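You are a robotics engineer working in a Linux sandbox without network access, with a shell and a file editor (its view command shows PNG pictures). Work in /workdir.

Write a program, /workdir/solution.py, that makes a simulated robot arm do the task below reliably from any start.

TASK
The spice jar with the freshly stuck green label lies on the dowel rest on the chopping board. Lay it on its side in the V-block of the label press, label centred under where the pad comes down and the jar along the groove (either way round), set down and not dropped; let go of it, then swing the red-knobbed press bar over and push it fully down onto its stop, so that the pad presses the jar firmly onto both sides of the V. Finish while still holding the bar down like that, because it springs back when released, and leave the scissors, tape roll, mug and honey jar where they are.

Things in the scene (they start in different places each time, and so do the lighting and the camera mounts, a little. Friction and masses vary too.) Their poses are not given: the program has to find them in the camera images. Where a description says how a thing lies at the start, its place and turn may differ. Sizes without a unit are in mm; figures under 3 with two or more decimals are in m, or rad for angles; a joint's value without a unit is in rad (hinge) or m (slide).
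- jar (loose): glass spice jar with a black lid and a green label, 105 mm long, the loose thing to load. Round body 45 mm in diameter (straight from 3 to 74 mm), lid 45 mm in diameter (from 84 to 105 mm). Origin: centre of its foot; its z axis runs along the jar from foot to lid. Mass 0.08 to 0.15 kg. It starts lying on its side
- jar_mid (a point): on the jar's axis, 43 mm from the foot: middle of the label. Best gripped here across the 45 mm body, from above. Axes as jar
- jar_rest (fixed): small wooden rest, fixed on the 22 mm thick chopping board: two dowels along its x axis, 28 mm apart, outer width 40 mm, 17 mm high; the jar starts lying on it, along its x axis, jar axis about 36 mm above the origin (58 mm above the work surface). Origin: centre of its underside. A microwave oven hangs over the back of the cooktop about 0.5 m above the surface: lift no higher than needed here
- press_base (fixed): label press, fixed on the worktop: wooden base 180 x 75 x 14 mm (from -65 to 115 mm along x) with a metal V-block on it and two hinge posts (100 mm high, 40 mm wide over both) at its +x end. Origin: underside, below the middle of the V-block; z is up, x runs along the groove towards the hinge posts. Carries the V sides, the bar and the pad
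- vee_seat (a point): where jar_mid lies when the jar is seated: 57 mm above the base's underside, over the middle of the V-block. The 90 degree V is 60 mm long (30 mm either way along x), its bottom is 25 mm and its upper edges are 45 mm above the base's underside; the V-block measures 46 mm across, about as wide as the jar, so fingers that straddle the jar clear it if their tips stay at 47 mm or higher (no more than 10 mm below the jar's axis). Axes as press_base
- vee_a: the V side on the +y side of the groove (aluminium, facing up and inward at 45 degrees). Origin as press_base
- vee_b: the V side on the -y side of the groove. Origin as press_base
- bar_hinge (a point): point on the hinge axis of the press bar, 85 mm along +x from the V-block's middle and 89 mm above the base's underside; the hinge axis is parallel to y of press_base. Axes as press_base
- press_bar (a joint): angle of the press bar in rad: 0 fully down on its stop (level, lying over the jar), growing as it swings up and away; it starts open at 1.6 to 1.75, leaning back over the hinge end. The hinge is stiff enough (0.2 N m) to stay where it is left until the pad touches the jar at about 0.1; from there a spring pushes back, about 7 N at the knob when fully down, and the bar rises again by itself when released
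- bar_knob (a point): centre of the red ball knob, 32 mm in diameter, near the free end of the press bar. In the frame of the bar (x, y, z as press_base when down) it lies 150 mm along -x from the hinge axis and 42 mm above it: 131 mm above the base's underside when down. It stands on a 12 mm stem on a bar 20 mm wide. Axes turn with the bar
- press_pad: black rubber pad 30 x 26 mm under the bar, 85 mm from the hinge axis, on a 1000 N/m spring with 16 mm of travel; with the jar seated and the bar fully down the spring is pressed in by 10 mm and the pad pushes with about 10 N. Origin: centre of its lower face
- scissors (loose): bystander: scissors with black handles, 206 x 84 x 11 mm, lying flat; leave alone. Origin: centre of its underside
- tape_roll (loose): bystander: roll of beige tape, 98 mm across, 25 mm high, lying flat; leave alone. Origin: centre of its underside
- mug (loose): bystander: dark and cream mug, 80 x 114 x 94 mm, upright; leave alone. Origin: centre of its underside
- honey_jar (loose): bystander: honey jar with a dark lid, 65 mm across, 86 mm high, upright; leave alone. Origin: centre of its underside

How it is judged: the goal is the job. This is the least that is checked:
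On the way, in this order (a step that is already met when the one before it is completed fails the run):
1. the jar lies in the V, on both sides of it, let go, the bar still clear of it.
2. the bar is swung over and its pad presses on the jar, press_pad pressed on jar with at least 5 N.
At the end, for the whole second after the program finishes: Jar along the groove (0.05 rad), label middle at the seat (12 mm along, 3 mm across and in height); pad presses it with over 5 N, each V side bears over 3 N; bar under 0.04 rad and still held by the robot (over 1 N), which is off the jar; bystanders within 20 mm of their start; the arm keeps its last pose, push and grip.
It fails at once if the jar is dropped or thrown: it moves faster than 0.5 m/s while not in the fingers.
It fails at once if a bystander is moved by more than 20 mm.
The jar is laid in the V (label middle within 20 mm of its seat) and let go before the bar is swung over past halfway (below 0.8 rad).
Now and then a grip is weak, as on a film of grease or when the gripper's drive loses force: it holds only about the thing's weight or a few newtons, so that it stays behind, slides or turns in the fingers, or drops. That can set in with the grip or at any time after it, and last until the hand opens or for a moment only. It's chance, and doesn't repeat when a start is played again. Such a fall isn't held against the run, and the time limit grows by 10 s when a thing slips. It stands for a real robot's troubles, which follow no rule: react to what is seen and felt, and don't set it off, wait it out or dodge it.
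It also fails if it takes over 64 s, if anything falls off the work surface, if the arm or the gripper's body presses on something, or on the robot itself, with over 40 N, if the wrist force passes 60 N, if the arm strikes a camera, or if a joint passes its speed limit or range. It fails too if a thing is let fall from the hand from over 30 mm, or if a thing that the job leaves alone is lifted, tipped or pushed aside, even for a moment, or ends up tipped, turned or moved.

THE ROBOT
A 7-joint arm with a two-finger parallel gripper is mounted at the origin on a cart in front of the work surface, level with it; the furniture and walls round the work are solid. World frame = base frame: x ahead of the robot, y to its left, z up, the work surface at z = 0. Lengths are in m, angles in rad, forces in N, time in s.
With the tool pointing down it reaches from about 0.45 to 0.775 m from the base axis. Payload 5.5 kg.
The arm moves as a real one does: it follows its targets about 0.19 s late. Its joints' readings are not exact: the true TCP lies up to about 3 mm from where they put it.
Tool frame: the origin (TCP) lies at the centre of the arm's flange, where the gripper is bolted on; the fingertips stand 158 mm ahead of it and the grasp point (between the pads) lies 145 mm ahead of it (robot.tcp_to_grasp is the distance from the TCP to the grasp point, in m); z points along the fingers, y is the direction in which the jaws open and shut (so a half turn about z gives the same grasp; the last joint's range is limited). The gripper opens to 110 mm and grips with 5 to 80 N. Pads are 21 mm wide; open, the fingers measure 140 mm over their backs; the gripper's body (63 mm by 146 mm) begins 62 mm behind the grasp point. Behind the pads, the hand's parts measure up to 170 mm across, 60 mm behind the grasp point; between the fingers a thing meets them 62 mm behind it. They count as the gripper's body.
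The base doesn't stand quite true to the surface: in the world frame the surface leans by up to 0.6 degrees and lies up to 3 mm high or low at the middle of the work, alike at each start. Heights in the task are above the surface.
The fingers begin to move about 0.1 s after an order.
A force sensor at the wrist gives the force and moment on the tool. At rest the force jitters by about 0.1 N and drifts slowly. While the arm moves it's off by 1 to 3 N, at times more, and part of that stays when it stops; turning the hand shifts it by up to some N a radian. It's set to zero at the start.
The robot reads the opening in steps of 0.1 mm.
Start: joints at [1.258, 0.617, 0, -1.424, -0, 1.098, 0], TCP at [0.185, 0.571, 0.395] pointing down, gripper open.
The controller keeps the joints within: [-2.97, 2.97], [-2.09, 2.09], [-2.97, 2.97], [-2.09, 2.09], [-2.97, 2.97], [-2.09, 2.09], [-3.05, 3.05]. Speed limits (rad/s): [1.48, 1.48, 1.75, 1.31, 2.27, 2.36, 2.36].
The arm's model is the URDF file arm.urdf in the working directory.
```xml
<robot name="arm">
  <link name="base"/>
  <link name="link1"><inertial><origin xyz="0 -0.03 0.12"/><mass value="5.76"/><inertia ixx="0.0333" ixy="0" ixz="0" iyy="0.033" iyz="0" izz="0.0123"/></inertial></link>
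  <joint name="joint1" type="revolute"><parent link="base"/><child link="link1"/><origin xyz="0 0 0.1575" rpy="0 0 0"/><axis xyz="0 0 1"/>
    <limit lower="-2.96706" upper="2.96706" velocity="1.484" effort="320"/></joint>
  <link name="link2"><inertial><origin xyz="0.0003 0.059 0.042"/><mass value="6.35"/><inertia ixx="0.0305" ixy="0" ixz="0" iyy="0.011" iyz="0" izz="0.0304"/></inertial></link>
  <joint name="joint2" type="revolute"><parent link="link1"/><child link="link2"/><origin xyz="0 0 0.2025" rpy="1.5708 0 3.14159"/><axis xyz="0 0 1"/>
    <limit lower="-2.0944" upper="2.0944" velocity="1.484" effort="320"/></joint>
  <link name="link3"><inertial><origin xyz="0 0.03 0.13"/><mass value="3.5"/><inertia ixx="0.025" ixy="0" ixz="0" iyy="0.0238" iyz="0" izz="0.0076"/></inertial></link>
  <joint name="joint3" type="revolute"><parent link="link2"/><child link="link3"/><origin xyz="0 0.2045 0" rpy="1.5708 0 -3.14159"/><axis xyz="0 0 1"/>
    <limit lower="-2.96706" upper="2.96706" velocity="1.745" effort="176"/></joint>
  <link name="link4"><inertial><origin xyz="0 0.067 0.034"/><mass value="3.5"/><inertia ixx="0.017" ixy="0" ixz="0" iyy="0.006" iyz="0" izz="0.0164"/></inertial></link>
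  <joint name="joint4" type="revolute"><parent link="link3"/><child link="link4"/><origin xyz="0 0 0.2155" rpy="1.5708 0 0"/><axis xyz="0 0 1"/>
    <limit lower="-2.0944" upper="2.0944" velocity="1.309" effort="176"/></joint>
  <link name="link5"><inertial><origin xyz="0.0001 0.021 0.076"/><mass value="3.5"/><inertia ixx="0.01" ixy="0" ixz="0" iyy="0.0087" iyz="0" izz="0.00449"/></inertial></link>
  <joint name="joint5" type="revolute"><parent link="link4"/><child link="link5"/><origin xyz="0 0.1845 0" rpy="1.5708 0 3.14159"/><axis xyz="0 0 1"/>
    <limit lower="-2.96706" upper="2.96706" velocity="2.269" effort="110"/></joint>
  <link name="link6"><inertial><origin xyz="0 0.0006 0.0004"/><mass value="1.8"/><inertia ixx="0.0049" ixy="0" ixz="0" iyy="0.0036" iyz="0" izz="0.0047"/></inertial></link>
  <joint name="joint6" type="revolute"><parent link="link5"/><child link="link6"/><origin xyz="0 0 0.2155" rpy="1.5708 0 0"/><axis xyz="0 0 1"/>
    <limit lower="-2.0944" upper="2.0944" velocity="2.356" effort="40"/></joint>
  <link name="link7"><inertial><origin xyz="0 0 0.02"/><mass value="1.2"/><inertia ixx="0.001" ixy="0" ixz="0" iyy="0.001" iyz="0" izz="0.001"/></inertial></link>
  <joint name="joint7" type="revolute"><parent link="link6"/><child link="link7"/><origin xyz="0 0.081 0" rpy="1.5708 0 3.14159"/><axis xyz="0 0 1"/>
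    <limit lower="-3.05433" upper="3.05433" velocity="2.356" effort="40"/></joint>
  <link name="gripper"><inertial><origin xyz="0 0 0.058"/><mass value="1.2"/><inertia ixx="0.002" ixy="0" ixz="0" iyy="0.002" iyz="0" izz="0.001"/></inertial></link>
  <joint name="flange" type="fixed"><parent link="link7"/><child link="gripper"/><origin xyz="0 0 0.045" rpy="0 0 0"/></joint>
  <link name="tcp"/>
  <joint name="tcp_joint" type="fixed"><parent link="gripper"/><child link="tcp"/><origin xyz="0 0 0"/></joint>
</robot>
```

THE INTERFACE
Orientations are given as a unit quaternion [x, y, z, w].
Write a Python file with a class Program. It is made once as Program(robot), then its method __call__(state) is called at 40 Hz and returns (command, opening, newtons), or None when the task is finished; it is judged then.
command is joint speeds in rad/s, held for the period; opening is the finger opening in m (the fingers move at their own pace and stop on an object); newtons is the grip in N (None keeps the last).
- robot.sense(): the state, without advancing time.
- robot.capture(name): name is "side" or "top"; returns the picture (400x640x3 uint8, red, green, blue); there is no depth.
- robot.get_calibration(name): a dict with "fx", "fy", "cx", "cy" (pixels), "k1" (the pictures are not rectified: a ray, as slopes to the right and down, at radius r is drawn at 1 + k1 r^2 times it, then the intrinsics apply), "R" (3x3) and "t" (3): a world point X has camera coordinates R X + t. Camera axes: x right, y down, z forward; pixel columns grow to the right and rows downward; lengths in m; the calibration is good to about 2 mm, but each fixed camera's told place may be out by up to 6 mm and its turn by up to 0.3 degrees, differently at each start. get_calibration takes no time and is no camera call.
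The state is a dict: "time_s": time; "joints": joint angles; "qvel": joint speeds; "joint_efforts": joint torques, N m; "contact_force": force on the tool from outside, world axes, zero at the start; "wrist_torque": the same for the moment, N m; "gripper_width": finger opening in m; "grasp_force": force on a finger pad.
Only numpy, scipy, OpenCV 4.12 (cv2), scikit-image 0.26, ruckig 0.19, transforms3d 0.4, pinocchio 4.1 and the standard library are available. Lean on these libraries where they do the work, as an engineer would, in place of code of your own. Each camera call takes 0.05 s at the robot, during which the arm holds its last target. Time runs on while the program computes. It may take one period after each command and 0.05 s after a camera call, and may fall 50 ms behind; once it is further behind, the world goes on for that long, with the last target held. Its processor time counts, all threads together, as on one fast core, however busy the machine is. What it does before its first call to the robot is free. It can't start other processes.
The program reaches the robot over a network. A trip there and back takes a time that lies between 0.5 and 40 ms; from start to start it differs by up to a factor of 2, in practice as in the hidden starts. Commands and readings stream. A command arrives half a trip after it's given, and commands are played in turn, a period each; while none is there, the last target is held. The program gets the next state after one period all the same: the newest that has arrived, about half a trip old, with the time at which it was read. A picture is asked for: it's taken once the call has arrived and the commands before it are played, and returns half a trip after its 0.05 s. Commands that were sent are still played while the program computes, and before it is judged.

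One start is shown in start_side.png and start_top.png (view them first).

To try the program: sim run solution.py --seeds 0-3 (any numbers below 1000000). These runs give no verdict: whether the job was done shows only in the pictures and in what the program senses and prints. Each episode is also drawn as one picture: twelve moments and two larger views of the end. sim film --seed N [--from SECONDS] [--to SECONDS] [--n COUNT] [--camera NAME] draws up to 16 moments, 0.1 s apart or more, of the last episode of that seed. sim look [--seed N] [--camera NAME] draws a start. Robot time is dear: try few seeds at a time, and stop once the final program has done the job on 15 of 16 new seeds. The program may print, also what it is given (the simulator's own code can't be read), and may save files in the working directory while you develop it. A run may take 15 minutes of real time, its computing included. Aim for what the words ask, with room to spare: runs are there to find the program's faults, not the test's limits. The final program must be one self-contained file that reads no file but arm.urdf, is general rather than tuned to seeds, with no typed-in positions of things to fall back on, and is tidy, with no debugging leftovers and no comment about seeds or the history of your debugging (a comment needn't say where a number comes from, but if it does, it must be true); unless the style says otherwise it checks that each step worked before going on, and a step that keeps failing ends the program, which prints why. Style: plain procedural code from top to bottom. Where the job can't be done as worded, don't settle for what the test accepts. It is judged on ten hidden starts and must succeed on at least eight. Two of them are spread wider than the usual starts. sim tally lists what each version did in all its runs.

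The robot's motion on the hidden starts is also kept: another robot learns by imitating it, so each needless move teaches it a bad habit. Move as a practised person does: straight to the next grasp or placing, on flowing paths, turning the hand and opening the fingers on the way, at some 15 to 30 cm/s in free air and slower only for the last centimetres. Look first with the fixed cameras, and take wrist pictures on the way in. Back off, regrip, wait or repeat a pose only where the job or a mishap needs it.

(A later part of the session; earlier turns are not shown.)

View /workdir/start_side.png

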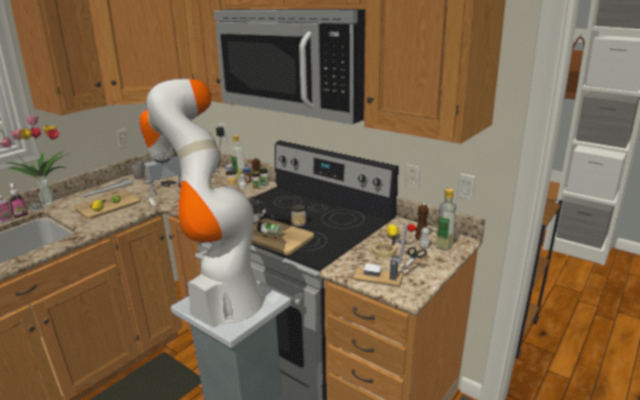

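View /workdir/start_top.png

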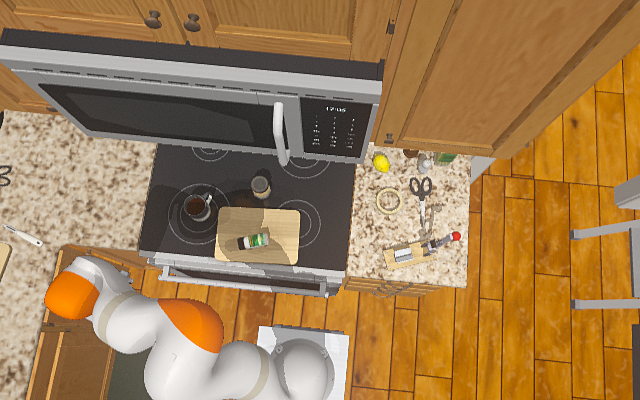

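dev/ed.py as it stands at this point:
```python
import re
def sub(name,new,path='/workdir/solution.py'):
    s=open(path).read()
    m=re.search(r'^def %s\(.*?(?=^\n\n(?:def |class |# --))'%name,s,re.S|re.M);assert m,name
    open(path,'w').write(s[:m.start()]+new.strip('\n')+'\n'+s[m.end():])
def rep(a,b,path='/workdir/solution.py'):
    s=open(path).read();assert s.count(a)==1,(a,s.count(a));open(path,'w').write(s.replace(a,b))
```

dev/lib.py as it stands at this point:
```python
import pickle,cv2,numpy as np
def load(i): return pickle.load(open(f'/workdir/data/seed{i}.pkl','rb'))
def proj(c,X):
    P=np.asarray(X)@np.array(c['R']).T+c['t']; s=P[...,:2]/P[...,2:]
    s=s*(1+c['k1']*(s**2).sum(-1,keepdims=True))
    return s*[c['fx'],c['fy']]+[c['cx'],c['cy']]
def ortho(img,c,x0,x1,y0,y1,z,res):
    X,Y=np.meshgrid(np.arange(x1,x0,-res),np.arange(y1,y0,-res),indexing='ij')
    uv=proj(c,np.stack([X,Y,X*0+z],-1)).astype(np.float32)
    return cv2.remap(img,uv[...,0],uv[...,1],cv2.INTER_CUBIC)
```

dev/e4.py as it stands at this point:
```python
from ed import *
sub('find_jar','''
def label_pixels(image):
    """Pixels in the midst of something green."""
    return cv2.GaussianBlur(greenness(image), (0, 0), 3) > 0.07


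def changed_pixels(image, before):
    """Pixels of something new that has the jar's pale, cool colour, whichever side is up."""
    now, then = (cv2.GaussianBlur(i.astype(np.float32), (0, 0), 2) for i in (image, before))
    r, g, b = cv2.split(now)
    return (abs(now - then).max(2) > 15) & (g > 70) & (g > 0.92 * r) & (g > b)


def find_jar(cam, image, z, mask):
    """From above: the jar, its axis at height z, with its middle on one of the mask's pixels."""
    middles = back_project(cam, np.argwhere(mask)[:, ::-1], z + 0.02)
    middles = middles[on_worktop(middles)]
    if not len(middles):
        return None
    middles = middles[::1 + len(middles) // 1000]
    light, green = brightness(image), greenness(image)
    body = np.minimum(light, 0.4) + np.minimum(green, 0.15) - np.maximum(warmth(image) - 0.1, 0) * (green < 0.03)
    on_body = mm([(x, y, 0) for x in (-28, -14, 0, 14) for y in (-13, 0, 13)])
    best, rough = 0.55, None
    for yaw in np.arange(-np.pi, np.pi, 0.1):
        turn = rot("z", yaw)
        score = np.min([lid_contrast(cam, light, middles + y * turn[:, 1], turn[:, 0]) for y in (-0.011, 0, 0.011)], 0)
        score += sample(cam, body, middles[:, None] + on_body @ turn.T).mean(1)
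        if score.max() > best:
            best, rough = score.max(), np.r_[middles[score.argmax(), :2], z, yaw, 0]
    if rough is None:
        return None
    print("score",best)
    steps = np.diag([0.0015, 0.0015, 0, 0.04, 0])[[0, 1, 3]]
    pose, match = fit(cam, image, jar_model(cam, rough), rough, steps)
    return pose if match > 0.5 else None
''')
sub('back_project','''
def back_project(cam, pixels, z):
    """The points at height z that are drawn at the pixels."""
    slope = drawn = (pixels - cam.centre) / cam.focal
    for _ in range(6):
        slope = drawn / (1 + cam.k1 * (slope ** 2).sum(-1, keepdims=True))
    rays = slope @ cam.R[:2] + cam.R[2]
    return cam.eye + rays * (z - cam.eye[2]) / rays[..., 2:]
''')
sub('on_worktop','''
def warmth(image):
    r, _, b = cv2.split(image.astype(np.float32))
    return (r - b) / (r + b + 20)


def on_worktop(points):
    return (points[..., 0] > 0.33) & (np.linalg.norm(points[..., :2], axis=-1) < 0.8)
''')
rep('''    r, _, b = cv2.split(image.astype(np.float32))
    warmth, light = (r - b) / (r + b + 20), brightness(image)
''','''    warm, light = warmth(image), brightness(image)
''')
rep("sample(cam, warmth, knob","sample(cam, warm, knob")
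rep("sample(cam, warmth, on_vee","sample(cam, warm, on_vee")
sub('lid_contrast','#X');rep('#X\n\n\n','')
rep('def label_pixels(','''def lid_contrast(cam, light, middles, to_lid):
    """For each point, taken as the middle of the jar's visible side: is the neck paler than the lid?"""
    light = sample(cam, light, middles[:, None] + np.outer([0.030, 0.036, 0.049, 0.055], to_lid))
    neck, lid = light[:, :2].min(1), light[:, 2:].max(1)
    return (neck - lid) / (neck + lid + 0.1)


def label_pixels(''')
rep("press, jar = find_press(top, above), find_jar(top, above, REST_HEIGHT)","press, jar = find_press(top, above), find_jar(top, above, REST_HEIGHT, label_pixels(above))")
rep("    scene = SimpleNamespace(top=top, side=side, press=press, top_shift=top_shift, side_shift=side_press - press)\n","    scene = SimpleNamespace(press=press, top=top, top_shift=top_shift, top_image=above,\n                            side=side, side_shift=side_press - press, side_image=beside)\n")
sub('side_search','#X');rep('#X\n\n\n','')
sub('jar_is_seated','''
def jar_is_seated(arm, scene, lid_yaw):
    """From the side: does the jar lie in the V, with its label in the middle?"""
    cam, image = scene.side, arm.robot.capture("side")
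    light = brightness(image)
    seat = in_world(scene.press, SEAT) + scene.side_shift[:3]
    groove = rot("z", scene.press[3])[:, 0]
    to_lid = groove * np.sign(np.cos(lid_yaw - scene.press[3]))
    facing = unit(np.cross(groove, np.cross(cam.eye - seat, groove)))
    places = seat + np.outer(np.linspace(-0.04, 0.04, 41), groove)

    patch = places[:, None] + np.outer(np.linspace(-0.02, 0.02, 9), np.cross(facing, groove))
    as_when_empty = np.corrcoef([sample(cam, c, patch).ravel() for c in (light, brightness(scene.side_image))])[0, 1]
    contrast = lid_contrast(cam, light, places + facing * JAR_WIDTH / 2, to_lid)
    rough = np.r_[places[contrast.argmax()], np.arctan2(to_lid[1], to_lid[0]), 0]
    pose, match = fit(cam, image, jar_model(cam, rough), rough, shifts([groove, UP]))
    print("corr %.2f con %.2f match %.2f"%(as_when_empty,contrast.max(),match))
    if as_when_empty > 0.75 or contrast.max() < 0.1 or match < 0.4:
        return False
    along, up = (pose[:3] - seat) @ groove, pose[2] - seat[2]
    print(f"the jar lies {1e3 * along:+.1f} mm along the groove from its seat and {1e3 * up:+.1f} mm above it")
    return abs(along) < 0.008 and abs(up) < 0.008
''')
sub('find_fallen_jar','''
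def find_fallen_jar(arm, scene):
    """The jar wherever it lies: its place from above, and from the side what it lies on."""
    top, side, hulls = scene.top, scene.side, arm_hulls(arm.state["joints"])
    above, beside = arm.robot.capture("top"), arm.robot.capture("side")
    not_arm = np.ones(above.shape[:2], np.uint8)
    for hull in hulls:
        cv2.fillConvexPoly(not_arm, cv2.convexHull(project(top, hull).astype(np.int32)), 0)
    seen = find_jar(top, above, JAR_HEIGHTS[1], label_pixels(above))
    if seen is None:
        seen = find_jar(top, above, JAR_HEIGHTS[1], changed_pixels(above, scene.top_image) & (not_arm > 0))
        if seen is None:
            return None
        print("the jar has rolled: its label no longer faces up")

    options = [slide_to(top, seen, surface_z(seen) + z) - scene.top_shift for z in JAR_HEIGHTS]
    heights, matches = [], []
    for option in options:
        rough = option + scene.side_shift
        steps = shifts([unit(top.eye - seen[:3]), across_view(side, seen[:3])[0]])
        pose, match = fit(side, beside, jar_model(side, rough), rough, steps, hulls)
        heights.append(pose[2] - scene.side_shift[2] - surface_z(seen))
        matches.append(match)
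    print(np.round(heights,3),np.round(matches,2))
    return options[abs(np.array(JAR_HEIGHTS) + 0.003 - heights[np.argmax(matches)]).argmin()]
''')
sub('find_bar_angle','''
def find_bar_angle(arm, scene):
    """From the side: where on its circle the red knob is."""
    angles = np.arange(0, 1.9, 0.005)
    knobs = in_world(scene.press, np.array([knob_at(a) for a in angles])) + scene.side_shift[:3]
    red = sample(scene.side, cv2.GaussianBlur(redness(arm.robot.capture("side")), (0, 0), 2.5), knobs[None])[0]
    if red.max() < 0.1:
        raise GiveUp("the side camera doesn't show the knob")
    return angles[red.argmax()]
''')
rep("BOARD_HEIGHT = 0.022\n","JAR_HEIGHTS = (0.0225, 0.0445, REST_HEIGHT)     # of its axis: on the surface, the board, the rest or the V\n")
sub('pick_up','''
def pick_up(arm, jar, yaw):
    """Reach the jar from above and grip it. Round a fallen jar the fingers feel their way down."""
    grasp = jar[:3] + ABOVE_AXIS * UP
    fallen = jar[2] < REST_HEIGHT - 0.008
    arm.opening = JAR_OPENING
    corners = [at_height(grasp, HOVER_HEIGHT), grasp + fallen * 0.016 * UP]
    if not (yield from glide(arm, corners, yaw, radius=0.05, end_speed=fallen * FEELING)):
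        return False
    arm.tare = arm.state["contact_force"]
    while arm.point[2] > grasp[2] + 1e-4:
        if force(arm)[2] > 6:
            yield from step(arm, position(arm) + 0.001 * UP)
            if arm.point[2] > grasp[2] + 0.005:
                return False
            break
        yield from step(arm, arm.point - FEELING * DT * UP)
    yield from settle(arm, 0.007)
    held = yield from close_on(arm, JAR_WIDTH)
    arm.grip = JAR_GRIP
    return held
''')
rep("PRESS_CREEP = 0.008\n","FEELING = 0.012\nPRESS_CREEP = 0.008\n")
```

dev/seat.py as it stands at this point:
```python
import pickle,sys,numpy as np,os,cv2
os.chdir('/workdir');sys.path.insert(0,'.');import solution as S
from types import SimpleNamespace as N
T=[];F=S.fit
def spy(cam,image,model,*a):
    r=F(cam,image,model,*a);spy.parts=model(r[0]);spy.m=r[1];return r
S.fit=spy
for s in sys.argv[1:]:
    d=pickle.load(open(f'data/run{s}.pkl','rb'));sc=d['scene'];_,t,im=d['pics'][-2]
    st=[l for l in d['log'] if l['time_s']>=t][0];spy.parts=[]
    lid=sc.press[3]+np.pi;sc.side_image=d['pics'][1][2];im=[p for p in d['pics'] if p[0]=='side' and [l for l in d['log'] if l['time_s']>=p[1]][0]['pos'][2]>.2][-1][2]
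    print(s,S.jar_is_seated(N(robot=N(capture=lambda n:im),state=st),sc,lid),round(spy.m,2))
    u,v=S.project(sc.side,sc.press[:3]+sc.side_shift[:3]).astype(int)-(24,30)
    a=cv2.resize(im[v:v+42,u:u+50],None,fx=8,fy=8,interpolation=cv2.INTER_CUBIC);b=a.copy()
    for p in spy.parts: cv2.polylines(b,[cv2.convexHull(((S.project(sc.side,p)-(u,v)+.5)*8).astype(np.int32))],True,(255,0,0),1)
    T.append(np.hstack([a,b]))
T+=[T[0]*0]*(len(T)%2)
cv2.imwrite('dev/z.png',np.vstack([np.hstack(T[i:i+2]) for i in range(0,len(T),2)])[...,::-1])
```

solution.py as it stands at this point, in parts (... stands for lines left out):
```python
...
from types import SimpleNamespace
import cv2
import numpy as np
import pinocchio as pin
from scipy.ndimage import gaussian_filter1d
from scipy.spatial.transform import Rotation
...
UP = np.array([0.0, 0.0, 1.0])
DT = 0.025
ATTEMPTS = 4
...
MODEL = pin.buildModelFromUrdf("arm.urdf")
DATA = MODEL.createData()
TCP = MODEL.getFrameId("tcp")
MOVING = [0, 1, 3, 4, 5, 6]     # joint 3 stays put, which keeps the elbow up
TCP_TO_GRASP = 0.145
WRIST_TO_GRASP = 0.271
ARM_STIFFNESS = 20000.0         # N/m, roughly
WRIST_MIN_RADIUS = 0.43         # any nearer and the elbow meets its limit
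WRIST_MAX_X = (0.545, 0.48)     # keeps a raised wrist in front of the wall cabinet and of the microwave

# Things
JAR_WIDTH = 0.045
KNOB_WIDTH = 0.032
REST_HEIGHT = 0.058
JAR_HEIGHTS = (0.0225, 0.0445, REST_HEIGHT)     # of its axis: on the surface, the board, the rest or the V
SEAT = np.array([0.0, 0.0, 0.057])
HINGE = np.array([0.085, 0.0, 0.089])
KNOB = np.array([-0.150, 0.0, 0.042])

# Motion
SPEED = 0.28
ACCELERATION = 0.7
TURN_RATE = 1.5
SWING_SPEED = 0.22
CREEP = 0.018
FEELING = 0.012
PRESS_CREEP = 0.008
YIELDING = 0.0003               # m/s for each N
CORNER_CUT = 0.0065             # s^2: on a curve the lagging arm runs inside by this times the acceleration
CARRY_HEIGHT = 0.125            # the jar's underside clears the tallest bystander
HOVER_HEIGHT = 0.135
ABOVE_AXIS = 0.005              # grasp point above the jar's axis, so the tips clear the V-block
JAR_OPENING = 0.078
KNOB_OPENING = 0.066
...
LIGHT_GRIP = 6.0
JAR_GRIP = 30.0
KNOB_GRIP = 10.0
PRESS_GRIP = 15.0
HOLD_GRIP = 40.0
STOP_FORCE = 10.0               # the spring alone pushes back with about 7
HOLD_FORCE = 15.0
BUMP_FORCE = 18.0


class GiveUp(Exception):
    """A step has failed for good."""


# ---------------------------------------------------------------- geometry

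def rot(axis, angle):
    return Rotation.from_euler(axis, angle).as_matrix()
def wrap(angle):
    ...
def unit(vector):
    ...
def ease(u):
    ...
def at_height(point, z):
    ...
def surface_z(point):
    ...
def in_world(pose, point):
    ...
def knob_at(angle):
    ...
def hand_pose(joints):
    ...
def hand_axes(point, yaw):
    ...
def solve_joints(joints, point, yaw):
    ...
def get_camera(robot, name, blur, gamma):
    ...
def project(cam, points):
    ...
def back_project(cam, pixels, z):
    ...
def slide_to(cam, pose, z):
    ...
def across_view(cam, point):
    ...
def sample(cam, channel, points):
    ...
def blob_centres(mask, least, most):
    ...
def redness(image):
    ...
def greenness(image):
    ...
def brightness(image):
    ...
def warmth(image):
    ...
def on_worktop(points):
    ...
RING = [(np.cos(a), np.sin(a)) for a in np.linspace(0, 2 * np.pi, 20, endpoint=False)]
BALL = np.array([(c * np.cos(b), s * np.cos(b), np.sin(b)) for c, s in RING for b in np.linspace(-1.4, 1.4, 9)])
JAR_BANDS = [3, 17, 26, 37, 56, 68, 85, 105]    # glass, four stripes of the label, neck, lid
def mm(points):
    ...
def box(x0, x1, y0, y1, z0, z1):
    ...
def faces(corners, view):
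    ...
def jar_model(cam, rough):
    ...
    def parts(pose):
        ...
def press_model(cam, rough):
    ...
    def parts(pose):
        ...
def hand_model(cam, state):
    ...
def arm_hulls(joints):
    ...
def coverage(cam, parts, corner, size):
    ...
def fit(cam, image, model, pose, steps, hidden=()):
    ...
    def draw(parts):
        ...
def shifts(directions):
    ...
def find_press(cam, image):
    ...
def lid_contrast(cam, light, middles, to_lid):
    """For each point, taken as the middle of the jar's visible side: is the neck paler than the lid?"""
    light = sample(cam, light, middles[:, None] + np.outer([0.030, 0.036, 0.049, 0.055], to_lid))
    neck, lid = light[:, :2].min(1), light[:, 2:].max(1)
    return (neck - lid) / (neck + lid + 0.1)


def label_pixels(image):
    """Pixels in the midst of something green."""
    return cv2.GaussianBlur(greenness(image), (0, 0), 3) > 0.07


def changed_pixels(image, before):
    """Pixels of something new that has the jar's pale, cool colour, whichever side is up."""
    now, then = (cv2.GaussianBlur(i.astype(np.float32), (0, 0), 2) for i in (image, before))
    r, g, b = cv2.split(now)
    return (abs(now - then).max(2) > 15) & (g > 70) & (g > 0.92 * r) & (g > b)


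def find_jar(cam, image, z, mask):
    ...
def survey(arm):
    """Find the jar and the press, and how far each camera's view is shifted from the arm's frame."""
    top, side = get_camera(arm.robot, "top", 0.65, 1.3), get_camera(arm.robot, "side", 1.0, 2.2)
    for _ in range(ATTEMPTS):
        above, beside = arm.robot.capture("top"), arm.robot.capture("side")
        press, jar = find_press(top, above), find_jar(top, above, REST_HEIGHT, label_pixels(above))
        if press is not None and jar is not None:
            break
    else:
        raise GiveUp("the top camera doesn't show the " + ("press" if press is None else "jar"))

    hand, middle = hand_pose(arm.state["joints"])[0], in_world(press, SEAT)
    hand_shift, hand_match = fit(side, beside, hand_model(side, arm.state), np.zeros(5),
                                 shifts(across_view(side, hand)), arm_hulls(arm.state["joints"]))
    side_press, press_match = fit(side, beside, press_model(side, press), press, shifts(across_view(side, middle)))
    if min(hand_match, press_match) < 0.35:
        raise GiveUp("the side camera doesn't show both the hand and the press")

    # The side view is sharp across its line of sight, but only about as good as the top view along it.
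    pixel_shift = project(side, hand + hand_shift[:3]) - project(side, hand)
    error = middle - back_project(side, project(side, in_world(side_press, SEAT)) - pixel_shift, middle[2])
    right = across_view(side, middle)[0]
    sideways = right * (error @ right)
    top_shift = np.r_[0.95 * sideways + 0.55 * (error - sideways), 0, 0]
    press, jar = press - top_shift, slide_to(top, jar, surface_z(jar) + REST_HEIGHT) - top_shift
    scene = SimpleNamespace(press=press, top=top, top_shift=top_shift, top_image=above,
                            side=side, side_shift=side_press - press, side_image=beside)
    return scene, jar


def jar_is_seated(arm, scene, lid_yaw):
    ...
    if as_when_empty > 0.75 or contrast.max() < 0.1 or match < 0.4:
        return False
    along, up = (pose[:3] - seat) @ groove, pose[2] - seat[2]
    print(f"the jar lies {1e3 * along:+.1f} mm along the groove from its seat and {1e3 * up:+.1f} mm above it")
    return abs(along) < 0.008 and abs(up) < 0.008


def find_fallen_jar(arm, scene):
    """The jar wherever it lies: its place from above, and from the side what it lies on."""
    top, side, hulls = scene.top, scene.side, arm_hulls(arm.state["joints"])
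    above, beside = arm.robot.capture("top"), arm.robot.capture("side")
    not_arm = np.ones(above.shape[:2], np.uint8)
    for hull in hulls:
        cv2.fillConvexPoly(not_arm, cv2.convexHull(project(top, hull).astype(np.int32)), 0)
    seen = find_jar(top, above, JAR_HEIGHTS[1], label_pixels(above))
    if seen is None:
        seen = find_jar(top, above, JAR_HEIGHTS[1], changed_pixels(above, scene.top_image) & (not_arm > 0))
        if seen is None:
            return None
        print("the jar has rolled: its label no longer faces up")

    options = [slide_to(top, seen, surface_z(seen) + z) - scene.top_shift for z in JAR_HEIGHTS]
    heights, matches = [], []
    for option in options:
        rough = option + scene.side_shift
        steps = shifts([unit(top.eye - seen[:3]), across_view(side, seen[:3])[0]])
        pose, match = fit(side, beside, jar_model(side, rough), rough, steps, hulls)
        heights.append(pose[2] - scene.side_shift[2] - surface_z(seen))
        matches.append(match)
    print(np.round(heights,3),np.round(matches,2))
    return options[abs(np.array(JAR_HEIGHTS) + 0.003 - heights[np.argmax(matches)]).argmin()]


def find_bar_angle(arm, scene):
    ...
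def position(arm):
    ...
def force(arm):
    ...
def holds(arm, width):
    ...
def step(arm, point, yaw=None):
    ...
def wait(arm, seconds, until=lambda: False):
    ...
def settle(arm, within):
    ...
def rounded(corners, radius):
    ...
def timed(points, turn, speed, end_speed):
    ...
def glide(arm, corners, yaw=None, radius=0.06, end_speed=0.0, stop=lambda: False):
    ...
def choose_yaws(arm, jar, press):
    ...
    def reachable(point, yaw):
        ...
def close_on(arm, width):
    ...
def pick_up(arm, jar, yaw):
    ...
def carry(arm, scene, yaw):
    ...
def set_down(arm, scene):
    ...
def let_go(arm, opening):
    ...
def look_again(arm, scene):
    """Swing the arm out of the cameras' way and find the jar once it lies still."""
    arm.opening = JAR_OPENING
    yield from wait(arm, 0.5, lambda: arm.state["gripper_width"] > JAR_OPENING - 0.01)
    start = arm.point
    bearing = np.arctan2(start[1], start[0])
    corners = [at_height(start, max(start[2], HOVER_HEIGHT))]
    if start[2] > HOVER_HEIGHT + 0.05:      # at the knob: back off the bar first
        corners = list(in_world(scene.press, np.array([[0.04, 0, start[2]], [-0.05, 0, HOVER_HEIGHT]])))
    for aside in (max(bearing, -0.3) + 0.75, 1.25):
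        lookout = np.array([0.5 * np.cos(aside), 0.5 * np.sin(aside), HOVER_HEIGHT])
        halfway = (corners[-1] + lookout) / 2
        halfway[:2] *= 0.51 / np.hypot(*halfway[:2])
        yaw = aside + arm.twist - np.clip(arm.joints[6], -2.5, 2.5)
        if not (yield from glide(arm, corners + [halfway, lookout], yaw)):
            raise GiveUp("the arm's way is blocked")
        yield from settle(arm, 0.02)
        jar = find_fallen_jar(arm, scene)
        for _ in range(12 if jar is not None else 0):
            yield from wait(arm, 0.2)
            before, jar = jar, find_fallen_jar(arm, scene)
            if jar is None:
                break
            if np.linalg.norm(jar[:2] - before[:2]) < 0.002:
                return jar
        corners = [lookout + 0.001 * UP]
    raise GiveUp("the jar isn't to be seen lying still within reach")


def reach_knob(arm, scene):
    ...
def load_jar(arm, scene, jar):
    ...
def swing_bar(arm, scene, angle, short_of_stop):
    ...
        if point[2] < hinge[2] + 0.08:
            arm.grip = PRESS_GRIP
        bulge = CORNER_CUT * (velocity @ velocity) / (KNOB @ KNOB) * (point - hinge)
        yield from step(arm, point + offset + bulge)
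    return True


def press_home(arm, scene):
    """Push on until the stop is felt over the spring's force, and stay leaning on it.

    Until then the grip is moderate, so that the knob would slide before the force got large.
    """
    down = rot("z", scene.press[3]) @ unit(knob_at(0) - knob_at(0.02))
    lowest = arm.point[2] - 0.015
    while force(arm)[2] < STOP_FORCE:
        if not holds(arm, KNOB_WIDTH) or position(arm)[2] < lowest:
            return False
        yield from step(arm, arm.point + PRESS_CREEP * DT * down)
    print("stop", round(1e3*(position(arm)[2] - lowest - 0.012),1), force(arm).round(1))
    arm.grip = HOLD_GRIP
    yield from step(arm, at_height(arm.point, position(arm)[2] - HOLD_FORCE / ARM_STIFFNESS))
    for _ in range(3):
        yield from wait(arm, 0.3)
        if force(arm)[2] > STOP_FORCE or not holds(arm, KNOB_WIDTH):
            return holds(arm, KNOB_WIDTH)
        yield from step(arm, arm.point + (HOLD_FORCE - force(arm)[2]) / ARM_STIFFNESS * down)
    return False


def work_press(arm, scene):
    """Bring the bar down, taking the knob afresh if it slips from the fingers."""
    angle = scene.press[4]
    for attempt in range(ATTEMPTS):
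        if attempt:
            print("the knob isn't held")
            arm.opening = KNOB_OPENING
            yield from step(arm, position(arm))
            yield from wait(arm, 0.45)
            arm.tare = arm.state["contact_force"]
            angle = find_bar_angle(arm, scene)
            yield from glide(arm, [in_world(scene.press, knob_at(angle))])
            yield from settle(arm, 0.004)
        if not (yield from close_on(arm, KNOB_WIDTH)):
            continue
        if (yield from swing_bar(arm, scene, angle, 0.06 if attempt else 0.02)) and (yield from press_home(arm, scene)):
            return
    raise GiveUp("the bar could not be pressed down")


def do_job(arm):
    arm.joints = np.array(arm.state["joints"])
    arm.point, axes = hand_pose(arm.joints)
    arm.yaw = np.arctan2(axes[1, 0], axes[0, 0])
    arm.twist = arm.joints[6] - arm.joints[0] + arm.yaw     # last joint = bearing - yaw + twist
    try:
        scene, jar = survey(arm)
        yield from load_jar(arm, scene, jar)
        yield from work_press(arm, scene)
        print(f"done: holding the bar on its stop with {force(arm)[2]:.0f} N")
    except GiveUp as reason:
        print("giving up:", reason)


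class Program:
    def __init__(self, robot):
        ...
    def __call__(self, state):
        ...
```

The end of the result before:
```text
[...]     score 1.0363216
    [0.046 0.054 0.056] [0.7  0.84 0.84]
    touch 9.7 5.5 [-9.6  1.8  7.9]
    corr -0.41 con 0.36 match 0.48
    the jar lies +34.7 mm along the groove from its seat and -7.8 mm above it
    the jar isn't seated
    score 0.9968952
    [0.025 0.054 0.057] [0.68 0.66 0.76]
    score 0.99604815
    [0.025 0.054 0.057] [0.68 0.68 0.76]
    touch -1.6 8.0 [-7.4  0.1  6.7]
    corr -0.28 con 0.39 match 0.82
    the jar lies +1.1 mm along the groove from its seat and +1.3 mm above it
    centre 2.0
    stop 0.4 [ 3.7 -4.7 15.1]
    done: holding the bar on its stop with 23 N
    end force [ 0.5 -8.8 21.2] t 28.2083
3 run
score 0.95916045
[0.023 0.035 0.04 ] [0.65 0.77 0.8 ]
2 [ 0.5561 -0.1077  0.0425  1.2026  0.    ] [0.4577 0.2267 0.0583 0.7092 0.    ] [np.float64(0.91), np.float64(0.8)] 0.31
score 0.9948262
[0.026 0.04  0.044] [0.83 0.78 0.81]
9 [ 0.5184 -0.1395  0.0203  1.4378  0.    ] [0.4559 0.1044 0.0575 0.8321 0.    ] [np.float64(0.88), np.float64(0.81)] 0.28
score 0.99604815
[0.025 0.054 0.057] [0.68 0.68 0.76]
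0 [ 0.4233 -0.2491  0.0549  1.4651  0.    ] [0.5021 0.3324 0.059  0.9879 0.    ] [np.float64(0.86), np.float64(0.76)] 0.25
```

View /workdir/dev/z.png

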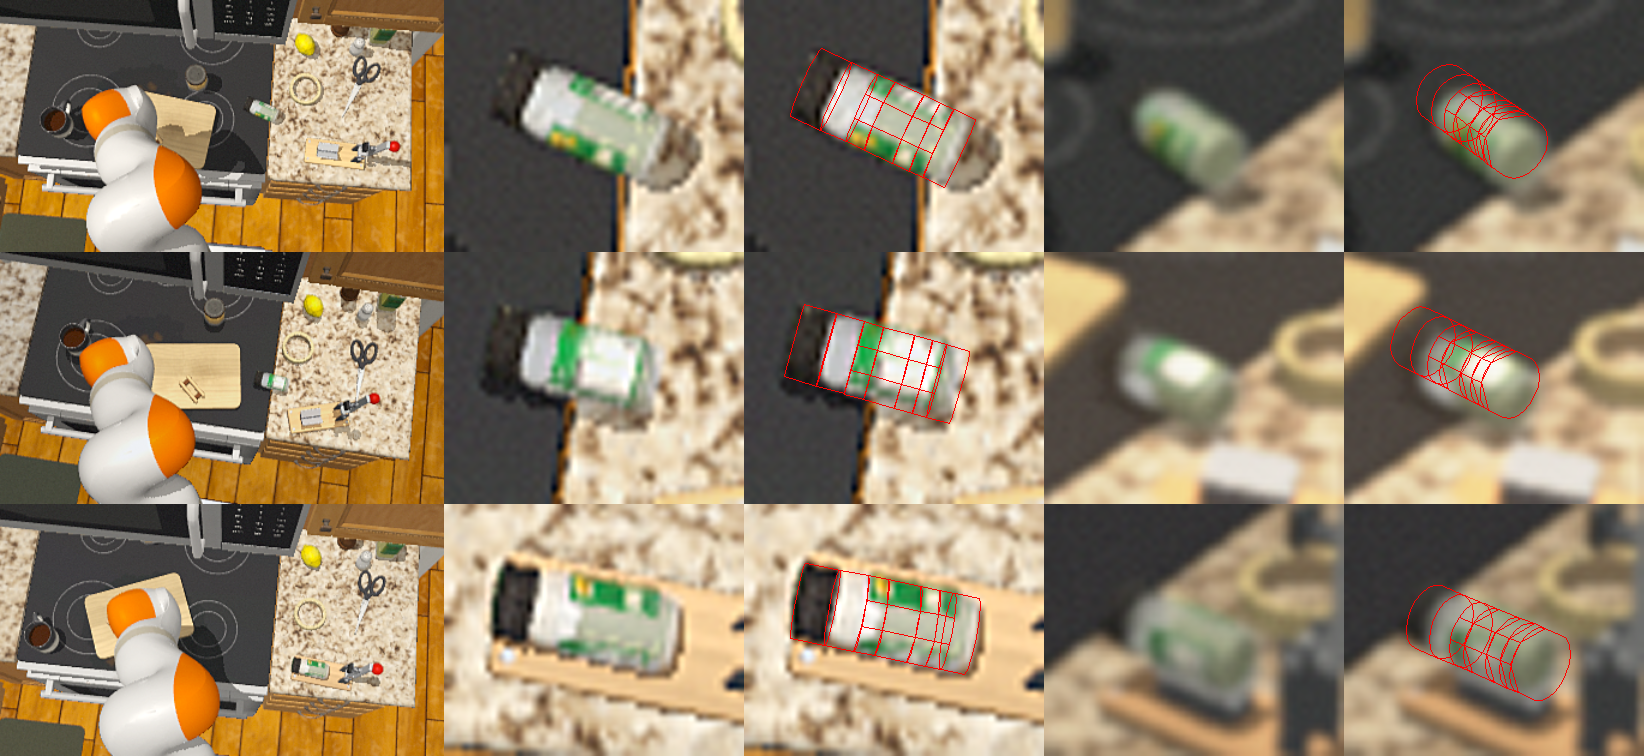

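```bash
cd /workdir; for s in 2 9 0; do cp data/run$s.pkl data/run91$s.pkl; done; cat > dev/e5.py <<'E'
from ed import *
for n in ('label_pixels','changed_pixels'): sub(n,'#X');rep('#X\n\n\n','')
sub('find_jar','''
def find_jar(cam, image, z):
    """From above, its axis at height z: a pale body with green on it, a white neck and a dark lid."""
    light, green = brightness(image), greenness(image)
    woody = np.maximum(warmth(image) - 0.08, 0) * (green < 0.03)
    haze = cv2.GaussianBlur(green, (0, 0), 4)
    pixels = np.argwhere(haze > 0.015)
    middles = back_project(cam, pixels[:, ::-1], z + 0.02)
    amount = haze[tuple(pixels.T)] * on_worktop(middles)
    order = np.argsort(-amount)[:400]
    middles = middles[order[amount[order] > 0]]
    if not len(middles):
        return None

    lanes = (-17, -8, 0, 8, 17)
    cues = [(np.minimum(light, 0.35) + 1.5 * np.minimum(green, 0.15) - woody,
             mm([(x, y, 0) for x in (-22, -10, 0, 10, 20) for y in lanes])),
            (-2 * woody, mm([(x, y, 0) for x in (-35, 32) for y in lanes[1:4]])),
            (-5 * np.minimum(green, 0.15), mm([(x, y, 0) for x in (-20, 0, 20) for y in (-29, 29)] +
                                              [(x, y, 0) for x in (-38, 35) for y in lanes[1:4]]))]
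    best, rough = 0.45, None
    ALL.clear()
    for yaw in np.arange(-np.pi, np.pi, 0.1):
        turn = rot("z", yaw)
        score = np.min([lid_contrast(cam, light, middles + y * turn[:, 1], turn[:, 0]) for y in (-0.011, 0, 0.011)], 0)
        score += sum(sample(cam, channel, middles[:, None] + spots @ turn.T).mean(1) for channel, spots in cues)
        ALL.append((yaw,score.max()))
        if score.max() > best:
            best, rough = score.max(), np.r_[middles[score.argmax(), :2], z, yaw, 0]
    if rough is None:
        return None
    steps = np.diag([0.0015, 0.0015, 0, 0.04, 0])[[0, 1, 3]]
    pose, match = fit(cam, image, jar_model(cam, rough), rough, steps)
    return pose if match > 0.5 else None


def find_board(cam, image, jar):
    """Outline of the chopping board: the patch of light wood round the jar on its rest."""
    light, warm = brightness(image), warmth(image)
    around = in_world(jar, np.array([[(0.06 * c, 0.045 * s, -0.036) for c, s in RING]]))
    wood = (light > 0.6 * np.median(sample(cam, light, around))) & (warm > 0.5 * np.median(sample(cam, warm, around)))
    patches = cv2.connectedComponents(cv2.morphologyEx(wood.astype(np.uint8), cv2.MORPH_OPEN, np.ones((3, 3))))[1]
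    columns, rows = project(cam, around[0]).round().astype(int).T
    board = np.bincount(patches[rows, columns], minlength=2)[1:].argmax() + 1
    points = back_project(cam, np.argwhere(patches == board)[:, ::-1], surface_z(jar) + BOARD_HEIGHT)
    return cv2.convexHull(points[:, :2].astype(np.float32))
''')
rep("class GiveUp","ALL=[]\nclass GiveUp")
rep("REST_HEIGHT, label_pixels(above))","REST_HEIGHT)")
rep("JAR_HEIGHTS = (0.0225, 0.0445, REST_HEIGHT)     # of its axis: on the surface, the board, the rest or the V\n","BOARD_HEIGHT = 0.022\nBASE_HEIGHT = 0.014\n")
rep("top_shift=top_shift, top_image=above,","top_shift=top_shift, top_image=above, rest=jar,")
sub('find_fallen_jar','''
def lying_height(scene, board, jar):
    """Height of the jar's axis above the surface, from what there is under it."""
    def local(pose, point):
        return (point - pose[:3]) @ rot("z", pose[3])

    def resting_at(point):
        x, y, _ = local(scene.press, point)
        if -0.065 < x < 0.115 and abs(y) < 0.037:
            return JAR_WIDTH / 2 + BASE_HEIGHT
        return JAR_WIDTH / 2 + BOARD_HEIGHT * (cv2.pointPolygonTest(board, tuple(point[:2]), False) > 0)

    for cradle, height in ((scene.rest, REST_HEIGHT), (scene.press, SEAT[2])):
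        x, y, _ = local(cradle, jar[:3])
        if abs(x) < 0.045 and abs(y) < 0.016:
            return height
    ends = [resting_at(in_world(jar, np.array([x, 0, 0]))) for x in (-0.04, 0.058)]
    return max(resting_at(jar[:3]), np.mean(ends))


def find_fallen_jar(arm, scene):
    """The jar wherever it lies."""
    seen = find_jar(scene.top, arm.robot.capture("top"), BOARD_HEIGHT + JAR_WIDTH / 2)
    if seen is None:
        return None
    board = find_board(scene.top, scene.top_image, scene.rest + scene.top_shift)
    height = lying_height(scene, board - scene.top_shift[:2].astype(np.float32), seen - scene.top_shift)
    return slide_to(scene.top, seen, surface_z(seen) + height) - scene.top_shift
''')
E
cd dev; python3 e5.py; cd ..; cat > dev/marg.py <<'E'
import sys,os,time,pickle,cv2;os.chdir('/workdir');sys.path[:0]=['.','dev'];from lib import load;import solution as S,numpy as np
from types import SimpleNamespace as N
def m(j):
    A=np.array(S.ALL);return 'best %.2f wrong %.2f'%(A[:,1].max(),A[abs(S.wrap(A[:,0]-j[3]))>.5,1].max())
for i in range(14):
    d=load(i);r=N(capture=lambda n:d[n][0],get_calibration=lambda n:d[n+'_cal']);t=time.process_time()
    sc,j=S.survey(N(robot=r,state=d['state']));t=time.process_time()-t
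    b=S.find_board(sc.top,sc.top_image,j+sc.top_shift)
    print(i,j.round(3),m(j),round(t,2),np.round(cv2.minAreaRect(b)[1],3))
for s in (9011,905,906,907,908,912,919,910):
    d=pickle.load(open(f'data/run{s}.pkl','rb'));sc=d['scene'];sc.top_image=d['pics'][0][2];sc.rest=d['jar']
    for n,t,im in [p for p in d['pics'][2:] if p[0]=='top'][1::2]:
        j=S.find_fallen_jar(N(robot=N(capture=lambda n:im)),sc);print(s,j.round(3),m(j))
E
OMP_NUM_THREADS=1 python3 dev/marg.py; sed -i 's/>.2\]\[-1\]/>.2][0]/' dev/seat.py; python3 dev/seat.py 910 919
```

View /workdir/dev/z.png

```text
0 [0.502 0.332 0.059 0.988 0.   ] best 0.98 wrong 0.57 0.43 [0.202 0.299]
1 [0.449 0.112 0.058 1.377 0.   ] best 1.00 wrong 0.51 0.49 [0.3   0.201]
2 [0.458 0.227 0.058 0.708 0.   ] best 0.94 wrong 0.68 0.48 [0.301 0.202]
3 [0.448 0.128 0.058 1.261 0.   ] best 0.98 wrong 0.51 0.38 [0.3   0.202]
4 [0.523 0.166 0.058 0.94  0.   ] best 0.95 wrong 0.44 0.56 [0.299 0.201]
5 [0.427 0.239 0.058 0.804 0.   ] best 0.93 wrong 0.62 0.47 [0.299 0.201]
6 [0.474 0.121 0.058 1.827 0.   ] best 0.85 wrong 0.38 0.46 [0.3   0.202]
7 [0.465 0.207 0.058 1.111 0.   ] best 0.96 wrong 0.50 0.52 [0.202 0.299]
8 [0.468 0.221 0.058 0.829 0.   ] best 0.93 wrong 0.71 0.45 [0.3   0.201]
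9 [0.456 0.104 0.057 0.83  0.   ] best 0.98 wrong 0.62 0.47 [0.201 0.299]
10 [0.447 0.21  0.058 1.207 0.   ] best 0.87 wrong 0.47 0.52 [0.202 0.299]
11 [0.465 0.229 0.058 1.25  0.   ] best 0.96 wrong 0.60 0.46 [0.299 0.202]
12 [0.481 0.205 0.058 1.28  0.   ] best 0.99 wrong 0.47 0.47 [0.3   0.202]
13 [0.473 0.276 0.059 1.658 0.   ] best 0.92 wrong 0.59 0.57 [0.301 0.202]
9011 [0.465 0.228 0.058 1.255 0.   ] best 0.96 wrong 0.56
905 [ 0.461 -0.174  0.02   1.485  0.   ] best 0.94 wrong 0.73
906 [0.474 0.121 0.058 1.824 0.   ] best 0.85 wrong 0.42
907 [0.436 0.146 0.044 1.106 0.   ] best 0.99 wrong 0.77
908 [ 0.446 -0.04   0.021  1.842  0.   ] best 0.92 wrong 0.85
912 [ 0.564 -0.11   0.02   1.249  0.   ] best 0.94 wrong 0.72
912 [ 0.563 -0.109  0.02   1.228  0.   ] best 0.92 wrong 0.71
912 [ 0.561 -0.108  0.02   1.211  0.   ] best 0.95 wrong 0.69
919 [ 0.518 -0.139  0.02   1.435  0.   ] best 0.98 wrong 0.81
910 [ 0.494  0.147  0.044 -2.116  0.   ] best 1.01 wrong 0.97
910 [ 0.423 -0.249  0.054  1.465  0.   ] best 0.98 wrong 0.53
corr 1.00 con 0.42 match 0.72
910 False 0.72
corr 1.00 con 0.35 match 0.80
919 False 0.8
```

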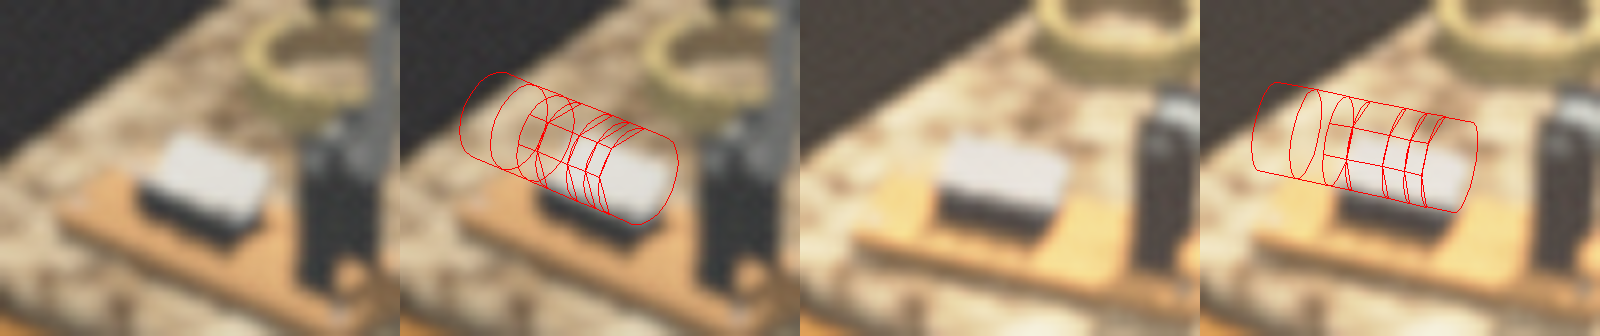

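```bash
cd /workdir; cat > dev/v.py <<'E'
import sys,os,pickle,cv2;os.chdir('/workdir');sys.path[:0]=['.','dev'];import solution as S,numpy as np
d=pickle.load(open('data/run910.pkl','rb'));sc=d['scene'];print([(n,round(t,1)) for n,t,_ in d['pics']])
def crop(k,P):
    n,t,im=d['pics'][k];u,v=S.project(getattr(sc,n),np.array(P)).astype(int)-(32,28)
    return cv2.resize(im[v:v+56,u:u+64],None,fx=8,fy=8,interpolation=cv2.INTER_CUBIC)
cv2.imwrite('dev/z.png',np.hstack([crop(4,[.494,.147,.044]),crop(6,sc.press[:3]+[0,0,.05]),crop(7,sc.press[:3]+[0,0,.05])])[...,::-1])
E
python3 dev/v.py
```

View /workdir/dev/z.png

```text
[('top', 0), ('side', 0), ('top', 6.2), ('side', 6.2), ('top', 6.7), ('side', 6.7), ('side', 14.4), ('top', 17.6), ('side', 17.6), ('top', 18.1), ('side', 18.1), ('side', 25.3), ('side', 29.2)]
```

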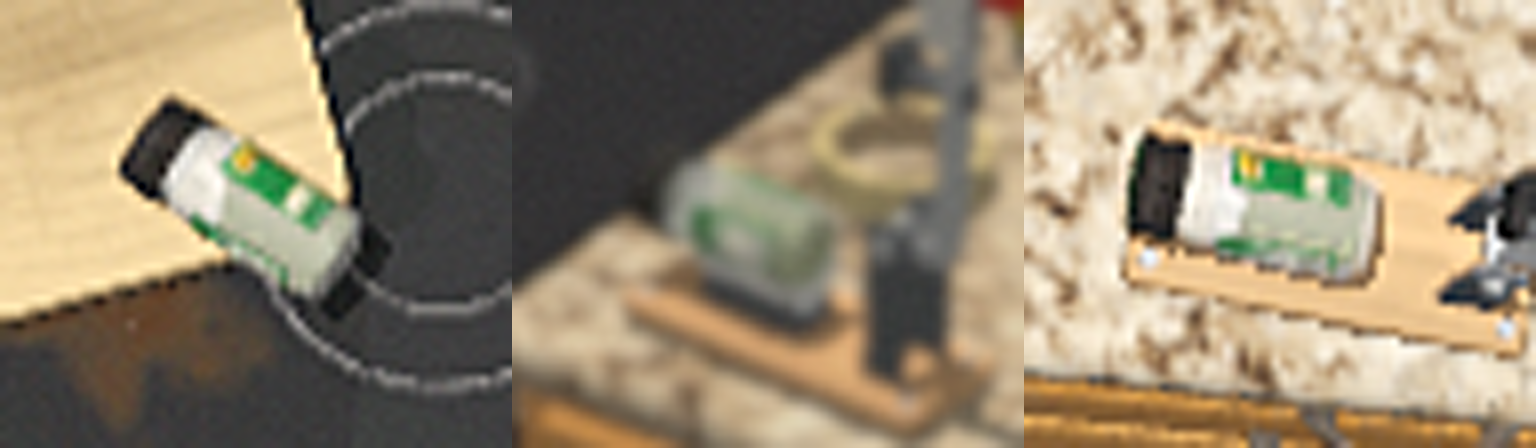

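```bash
cd /workdir; cat > dev/e6.py <<'E'
from ed import *
s=open('/workdir/solution.py').read()
a=s.index("    lanes = (-17");b=s.index("    best, rough = 0.45")
rep(s[a:b],'''    def spots(xs, ys=(-8, 0, 8)):
        return mm([(x, y, 0) for x in xs for y in ys])

    green, white = np.minimum(green, 0.15), image.min(2).astype(np.float32) / 255
    cues = [(np.minimum(light, 0.35) + 1.5 * green - woody, spots((-22, -10, 0, 10, 20), (-17, -8, 0, 8, 17))),
            (0.7 * white - woody - 2.5 * green, spots((31, 36))),       # neck
            (-0.7 * white - woody - 2.5 * green, spots((-32, -37))),    # foot
            (-2.5 * green, spots((-20, 0, 20), (-29, 29)))]             # beside the jar
''')
rep("channel, middles[:, None] + spots @ turn.T).mean(1) for channel, spots in cues","cue, middles[:, None] + where @ turn.T).mean(1) for cue, where in cues")
E
cd dev; python3 e6.py; cd ..; OMP_NUM_THREADS=1 python3 dev/marg.py
cat > dev/mock.py <<'E'
import sys,os,itertools;os.chdir('/workdir');sys.path[:0]=['.'];import solution as S,numpy as np,pinocchio as pin,io,contextlib
from types import SimpleNamespace as N
rng=np.random.default_rng(0);W=[]
for k in range(150):
    press=np.array([rng.uniform(.41,.59),rng.uniform(-.35,-.17),-.003,rng.uniform(-2.0,-.85),rng.uniform(1.6,1.75)])
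    jar=np.array([rng.uniform(.41,.6),rng.uniform(.03,.38),.058,rng.uniform(.2,2.4),0])
    S.survey=lambda arm:(N(press=press),jar);S.jar_is_seated=lambda *a:True
    P=S.Program(None);q=np.array([1.258,.617,0,-1.424,0,1.098,0]);qa=q.copy();w=.11;t=0;r=dict(v=0,lim=9,err=0,mw=9,cab=9,tilt=0,acc=0);last=np.zeros(7)
    with contextlib.redirect_stdout(io.StringIO()) as out:
      while 1:
        p=S.hand_pose(qa)[0];g=P.job;n=[]
        while hasattr(g,'gi_code'): n.append(g.gi_code.co_name);g=g.gi_yieldfrom
        f=15.*('press_home' in n and p[2]<.129)
        o=P(dict(joints=qa.copy(),contact_force=np.array([0,0,f]),gripper_width=w,grasp_force=30.*(w<.046)))
        if o is None: break
        q=q+o[0]*.025;qa+=(q-qa)*.125;t+=.025
        w=max(w+np.clip(o[1]-w,-.007,.007),.032 if ('work_press' in n) else .045)
        r['v']=max(r['v'],(abs(o[0])/S.MODEL.velocityLimit).max());r['lim']=min(r['lim'],(S.MODEL.upperPositionLimit-abs(q)).min())
        pt,ax=S.hand_pose(q);r['err']=max(r['err'],np.linalg.norm(pt-P.arm.point));r['tilt']=max(r['tilt'],np.arccos(min(1,-ax[2,2])))
        pt,ax=S.hand_pose(qa);wr=pt-.271*ax[:,2]
        r['mw']=min(r['mw'],np.linalg.norm(np.maximum([.596,-.125,.545]-wr,0)));r['cab']=min(r['cab'],np.linalg.norm(np.maximum([.65,-9,.535]-wr,0)))
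    W.append([t,*r.values(),q[6],'done' in out.getvalue(),*press[[0,1,3]],*jar[[0,1,3]]])
W=np.array(W,float);np.set_printoptions(suppress=True,precision=3,linewidth=170);print('t',*r,'q7 done');print(W.min(0));print(W.max(0))
for c,sg in ((1,-1),(2,1),(4,1),(5,1)): print(W[np.argsort(sg*W[:,c])[:3]])
E
OMP_NUM_THREADS=1 python3 dev/mock.py
```

```text
0 [0.502 0.332 0.059 0.989 0.   ] best 1.09 wrong 0.70 0.44 [0.202 0.299]
1 [0.449 0.112 0.058 1.377 0.   ] best 1.12 wrong 0.75 0.51 [0.3   0.201]
2 [0.458 0.227 0.058 0.712 0.   ] best 1.13 wrong 0.78 0.42 [0.301 0.202]
3 [0.448 0.128 0.058 1.261 0.   ] best 1.12 wrong 0.66 0.38 [0.3   0.202]
4 [0.523 0.166 0.058 0.937 0.   ] best 1.04 wrong 0.65 0.36 [0.299 0.201]
5 [0.427 0.239 0.058 0.8   0.   ] best 1.04 wrong 0.65 0.4 [0.299 0.201]
6 [0.474 0.121 0.058 1.825 0.   ] best 0.94 wrong 0.56 0.42 [0.3   0.202]
7 [0.465 0.207 0.058 1.111 0.   ] best 1.08 wrong 0.67 0.47 [0.202 0.299]
8 [0.468 0.221 0.058 0.825 0.   ] best 1.03 wrong 0.79 0.43 [0.3   0.201]
9 [0.456 0.104 0.057 0.832 0.   ] best 1.07 wrong 0.64 0.44 [0.201 0.299]
10 [0.447 0.21  0.058 1.206 0.   ] best 1.00 wrong 0.58 0.58 [0.202 0.299]
11 [0.465 0.229 0.058 1.25  0.   ] best 1.11 wrong 0.80 0.42 [0.299 0.202]
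12 [0.481 0.205 0.058 1.282 0.   ] best 1.11 wrong 0.62 0.46 [0.3   0.202]
13 [0.473 0.276 0.059 1.658 0.   ] best 1.04 wrong 0.76 0.4 [0.301 0.202]
9011 [0.465 0.228 0.058 1.254 0.   ] best 1.09 wrong 0.77
905 [ 0.462 -0.174  0.02   1.475  0.   ] best 1.00 wrong 0.67
906 [0.474 0.121 0.058 1.824 0.   ] best 0.96 wrong 0.57
907 [0.436 0.146 0.044 1.105 0.   ] best 1.06 wrong 0.80
908 [ 0.455 -0.03   0.021  2.547  0.   ] best 1.12 wrong 1.09
912 [ 0.548 -0.085  0.021 -0.263  0.   ] best 1.09 wrong 1.08
912 [ 0.548 -0.098  0.021  0.419  0.   ] best 1.15 wrong 1.02
912 [ 0.546 -0.096  0.021  0.356  0.   ] best 1.11 wrong 1.03
919 [ 0.518 -0.139  0.02   1.435  0.   ] best 1.05 wrong 0.99
910 [0.508 0.141 0.044 1.339 0.   ] best 1.12 wrong 1.01
910 [ 0.423 -0.249  0.054  1.465  0.   ] best 1.07 wrong 0.70
t v lim err mw cab tilt acc q7 done
[10.425  0.392  0.056  0.     0.12   0.105  0.     0.    -2.793  1.     0.411 -0.35  -1.974  0.41   0.032  0.215]
[11.475  0.85   0.447  0.002  0.196  0.222  0.42   0.    -1.415  1.     0.589 -0.171 -0.871  0.595  0.38   2.382]
[[10.85   0.85   0.13   0.     0.164  0.107  0.303  0.    -2.596  1.     0.541 -0.252 -0.925  0.411  0.33   0.274]
 [11.15   0.85   0.164  0.     0.169  0.107  0.26   0.    -2.614  1.     0.541 -0.318 -1.007  0.467  0.178  0.262]
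 [10.675  0.85   0.346  0.002  0.12   0.112  0.377  0.    -1.864  1.     0.589 -0.179 -1.471  0.505  0.215  1.929]]
[[10.725  0.641  0.056  0.     0.156  0.108  0.14   0.    -1.985  1.     0.537 -0.252 -1.494  0.413  0.087  0.846]
 [10.425  0.565  0.056  0.     0.148  0.186  0.067  0.    -1.607  1.     0.469 -0.18  -1.771  0.415  0.087  2.144]
 [10.9    0.827  0.056  0.     0.189  0.124  0.047  0.    -2.471  1.     0.465 -0.249 -1.085  0.418  0.096  0.399]]
[[10.675  0.85   0.346  0.002  0.12   0.112  0.377  0.    -1.864  1.     0.589 -0.179 -1.471  0.505  0.215  1.929]
 [10.725  0.819  0.276  0.     0.127  0.109  0.363  0.    -1.944  1.     0.589 -0.209 -1.442  0.577  0.06   1.759]
 [10.975  0.765  0.371  0.     0.129  0.109  0.312  0.    -1.933  1.     0.57  -0.202 -1.448  0.562  0.353  0.785]]
[[11.35   0.576  0.077  0.     0.137  0.105  0.407  0.    -2.624  1.     0.584 -0.347 -1.007  0.592  0.082  2.34 ]
 [11.25   0.603  0.185  0.     0.145  0.105  0.379  0.    -2.485  1.     0.587 -0.273 -1.031  0.576  0.36   0.776]
 [10.775  0.687  0.139  0.     0.147  0.105  0.401  0.    -2.507  1.     0.584 -0.234 -0.955  0.491  0.229  0.98 ]]
```

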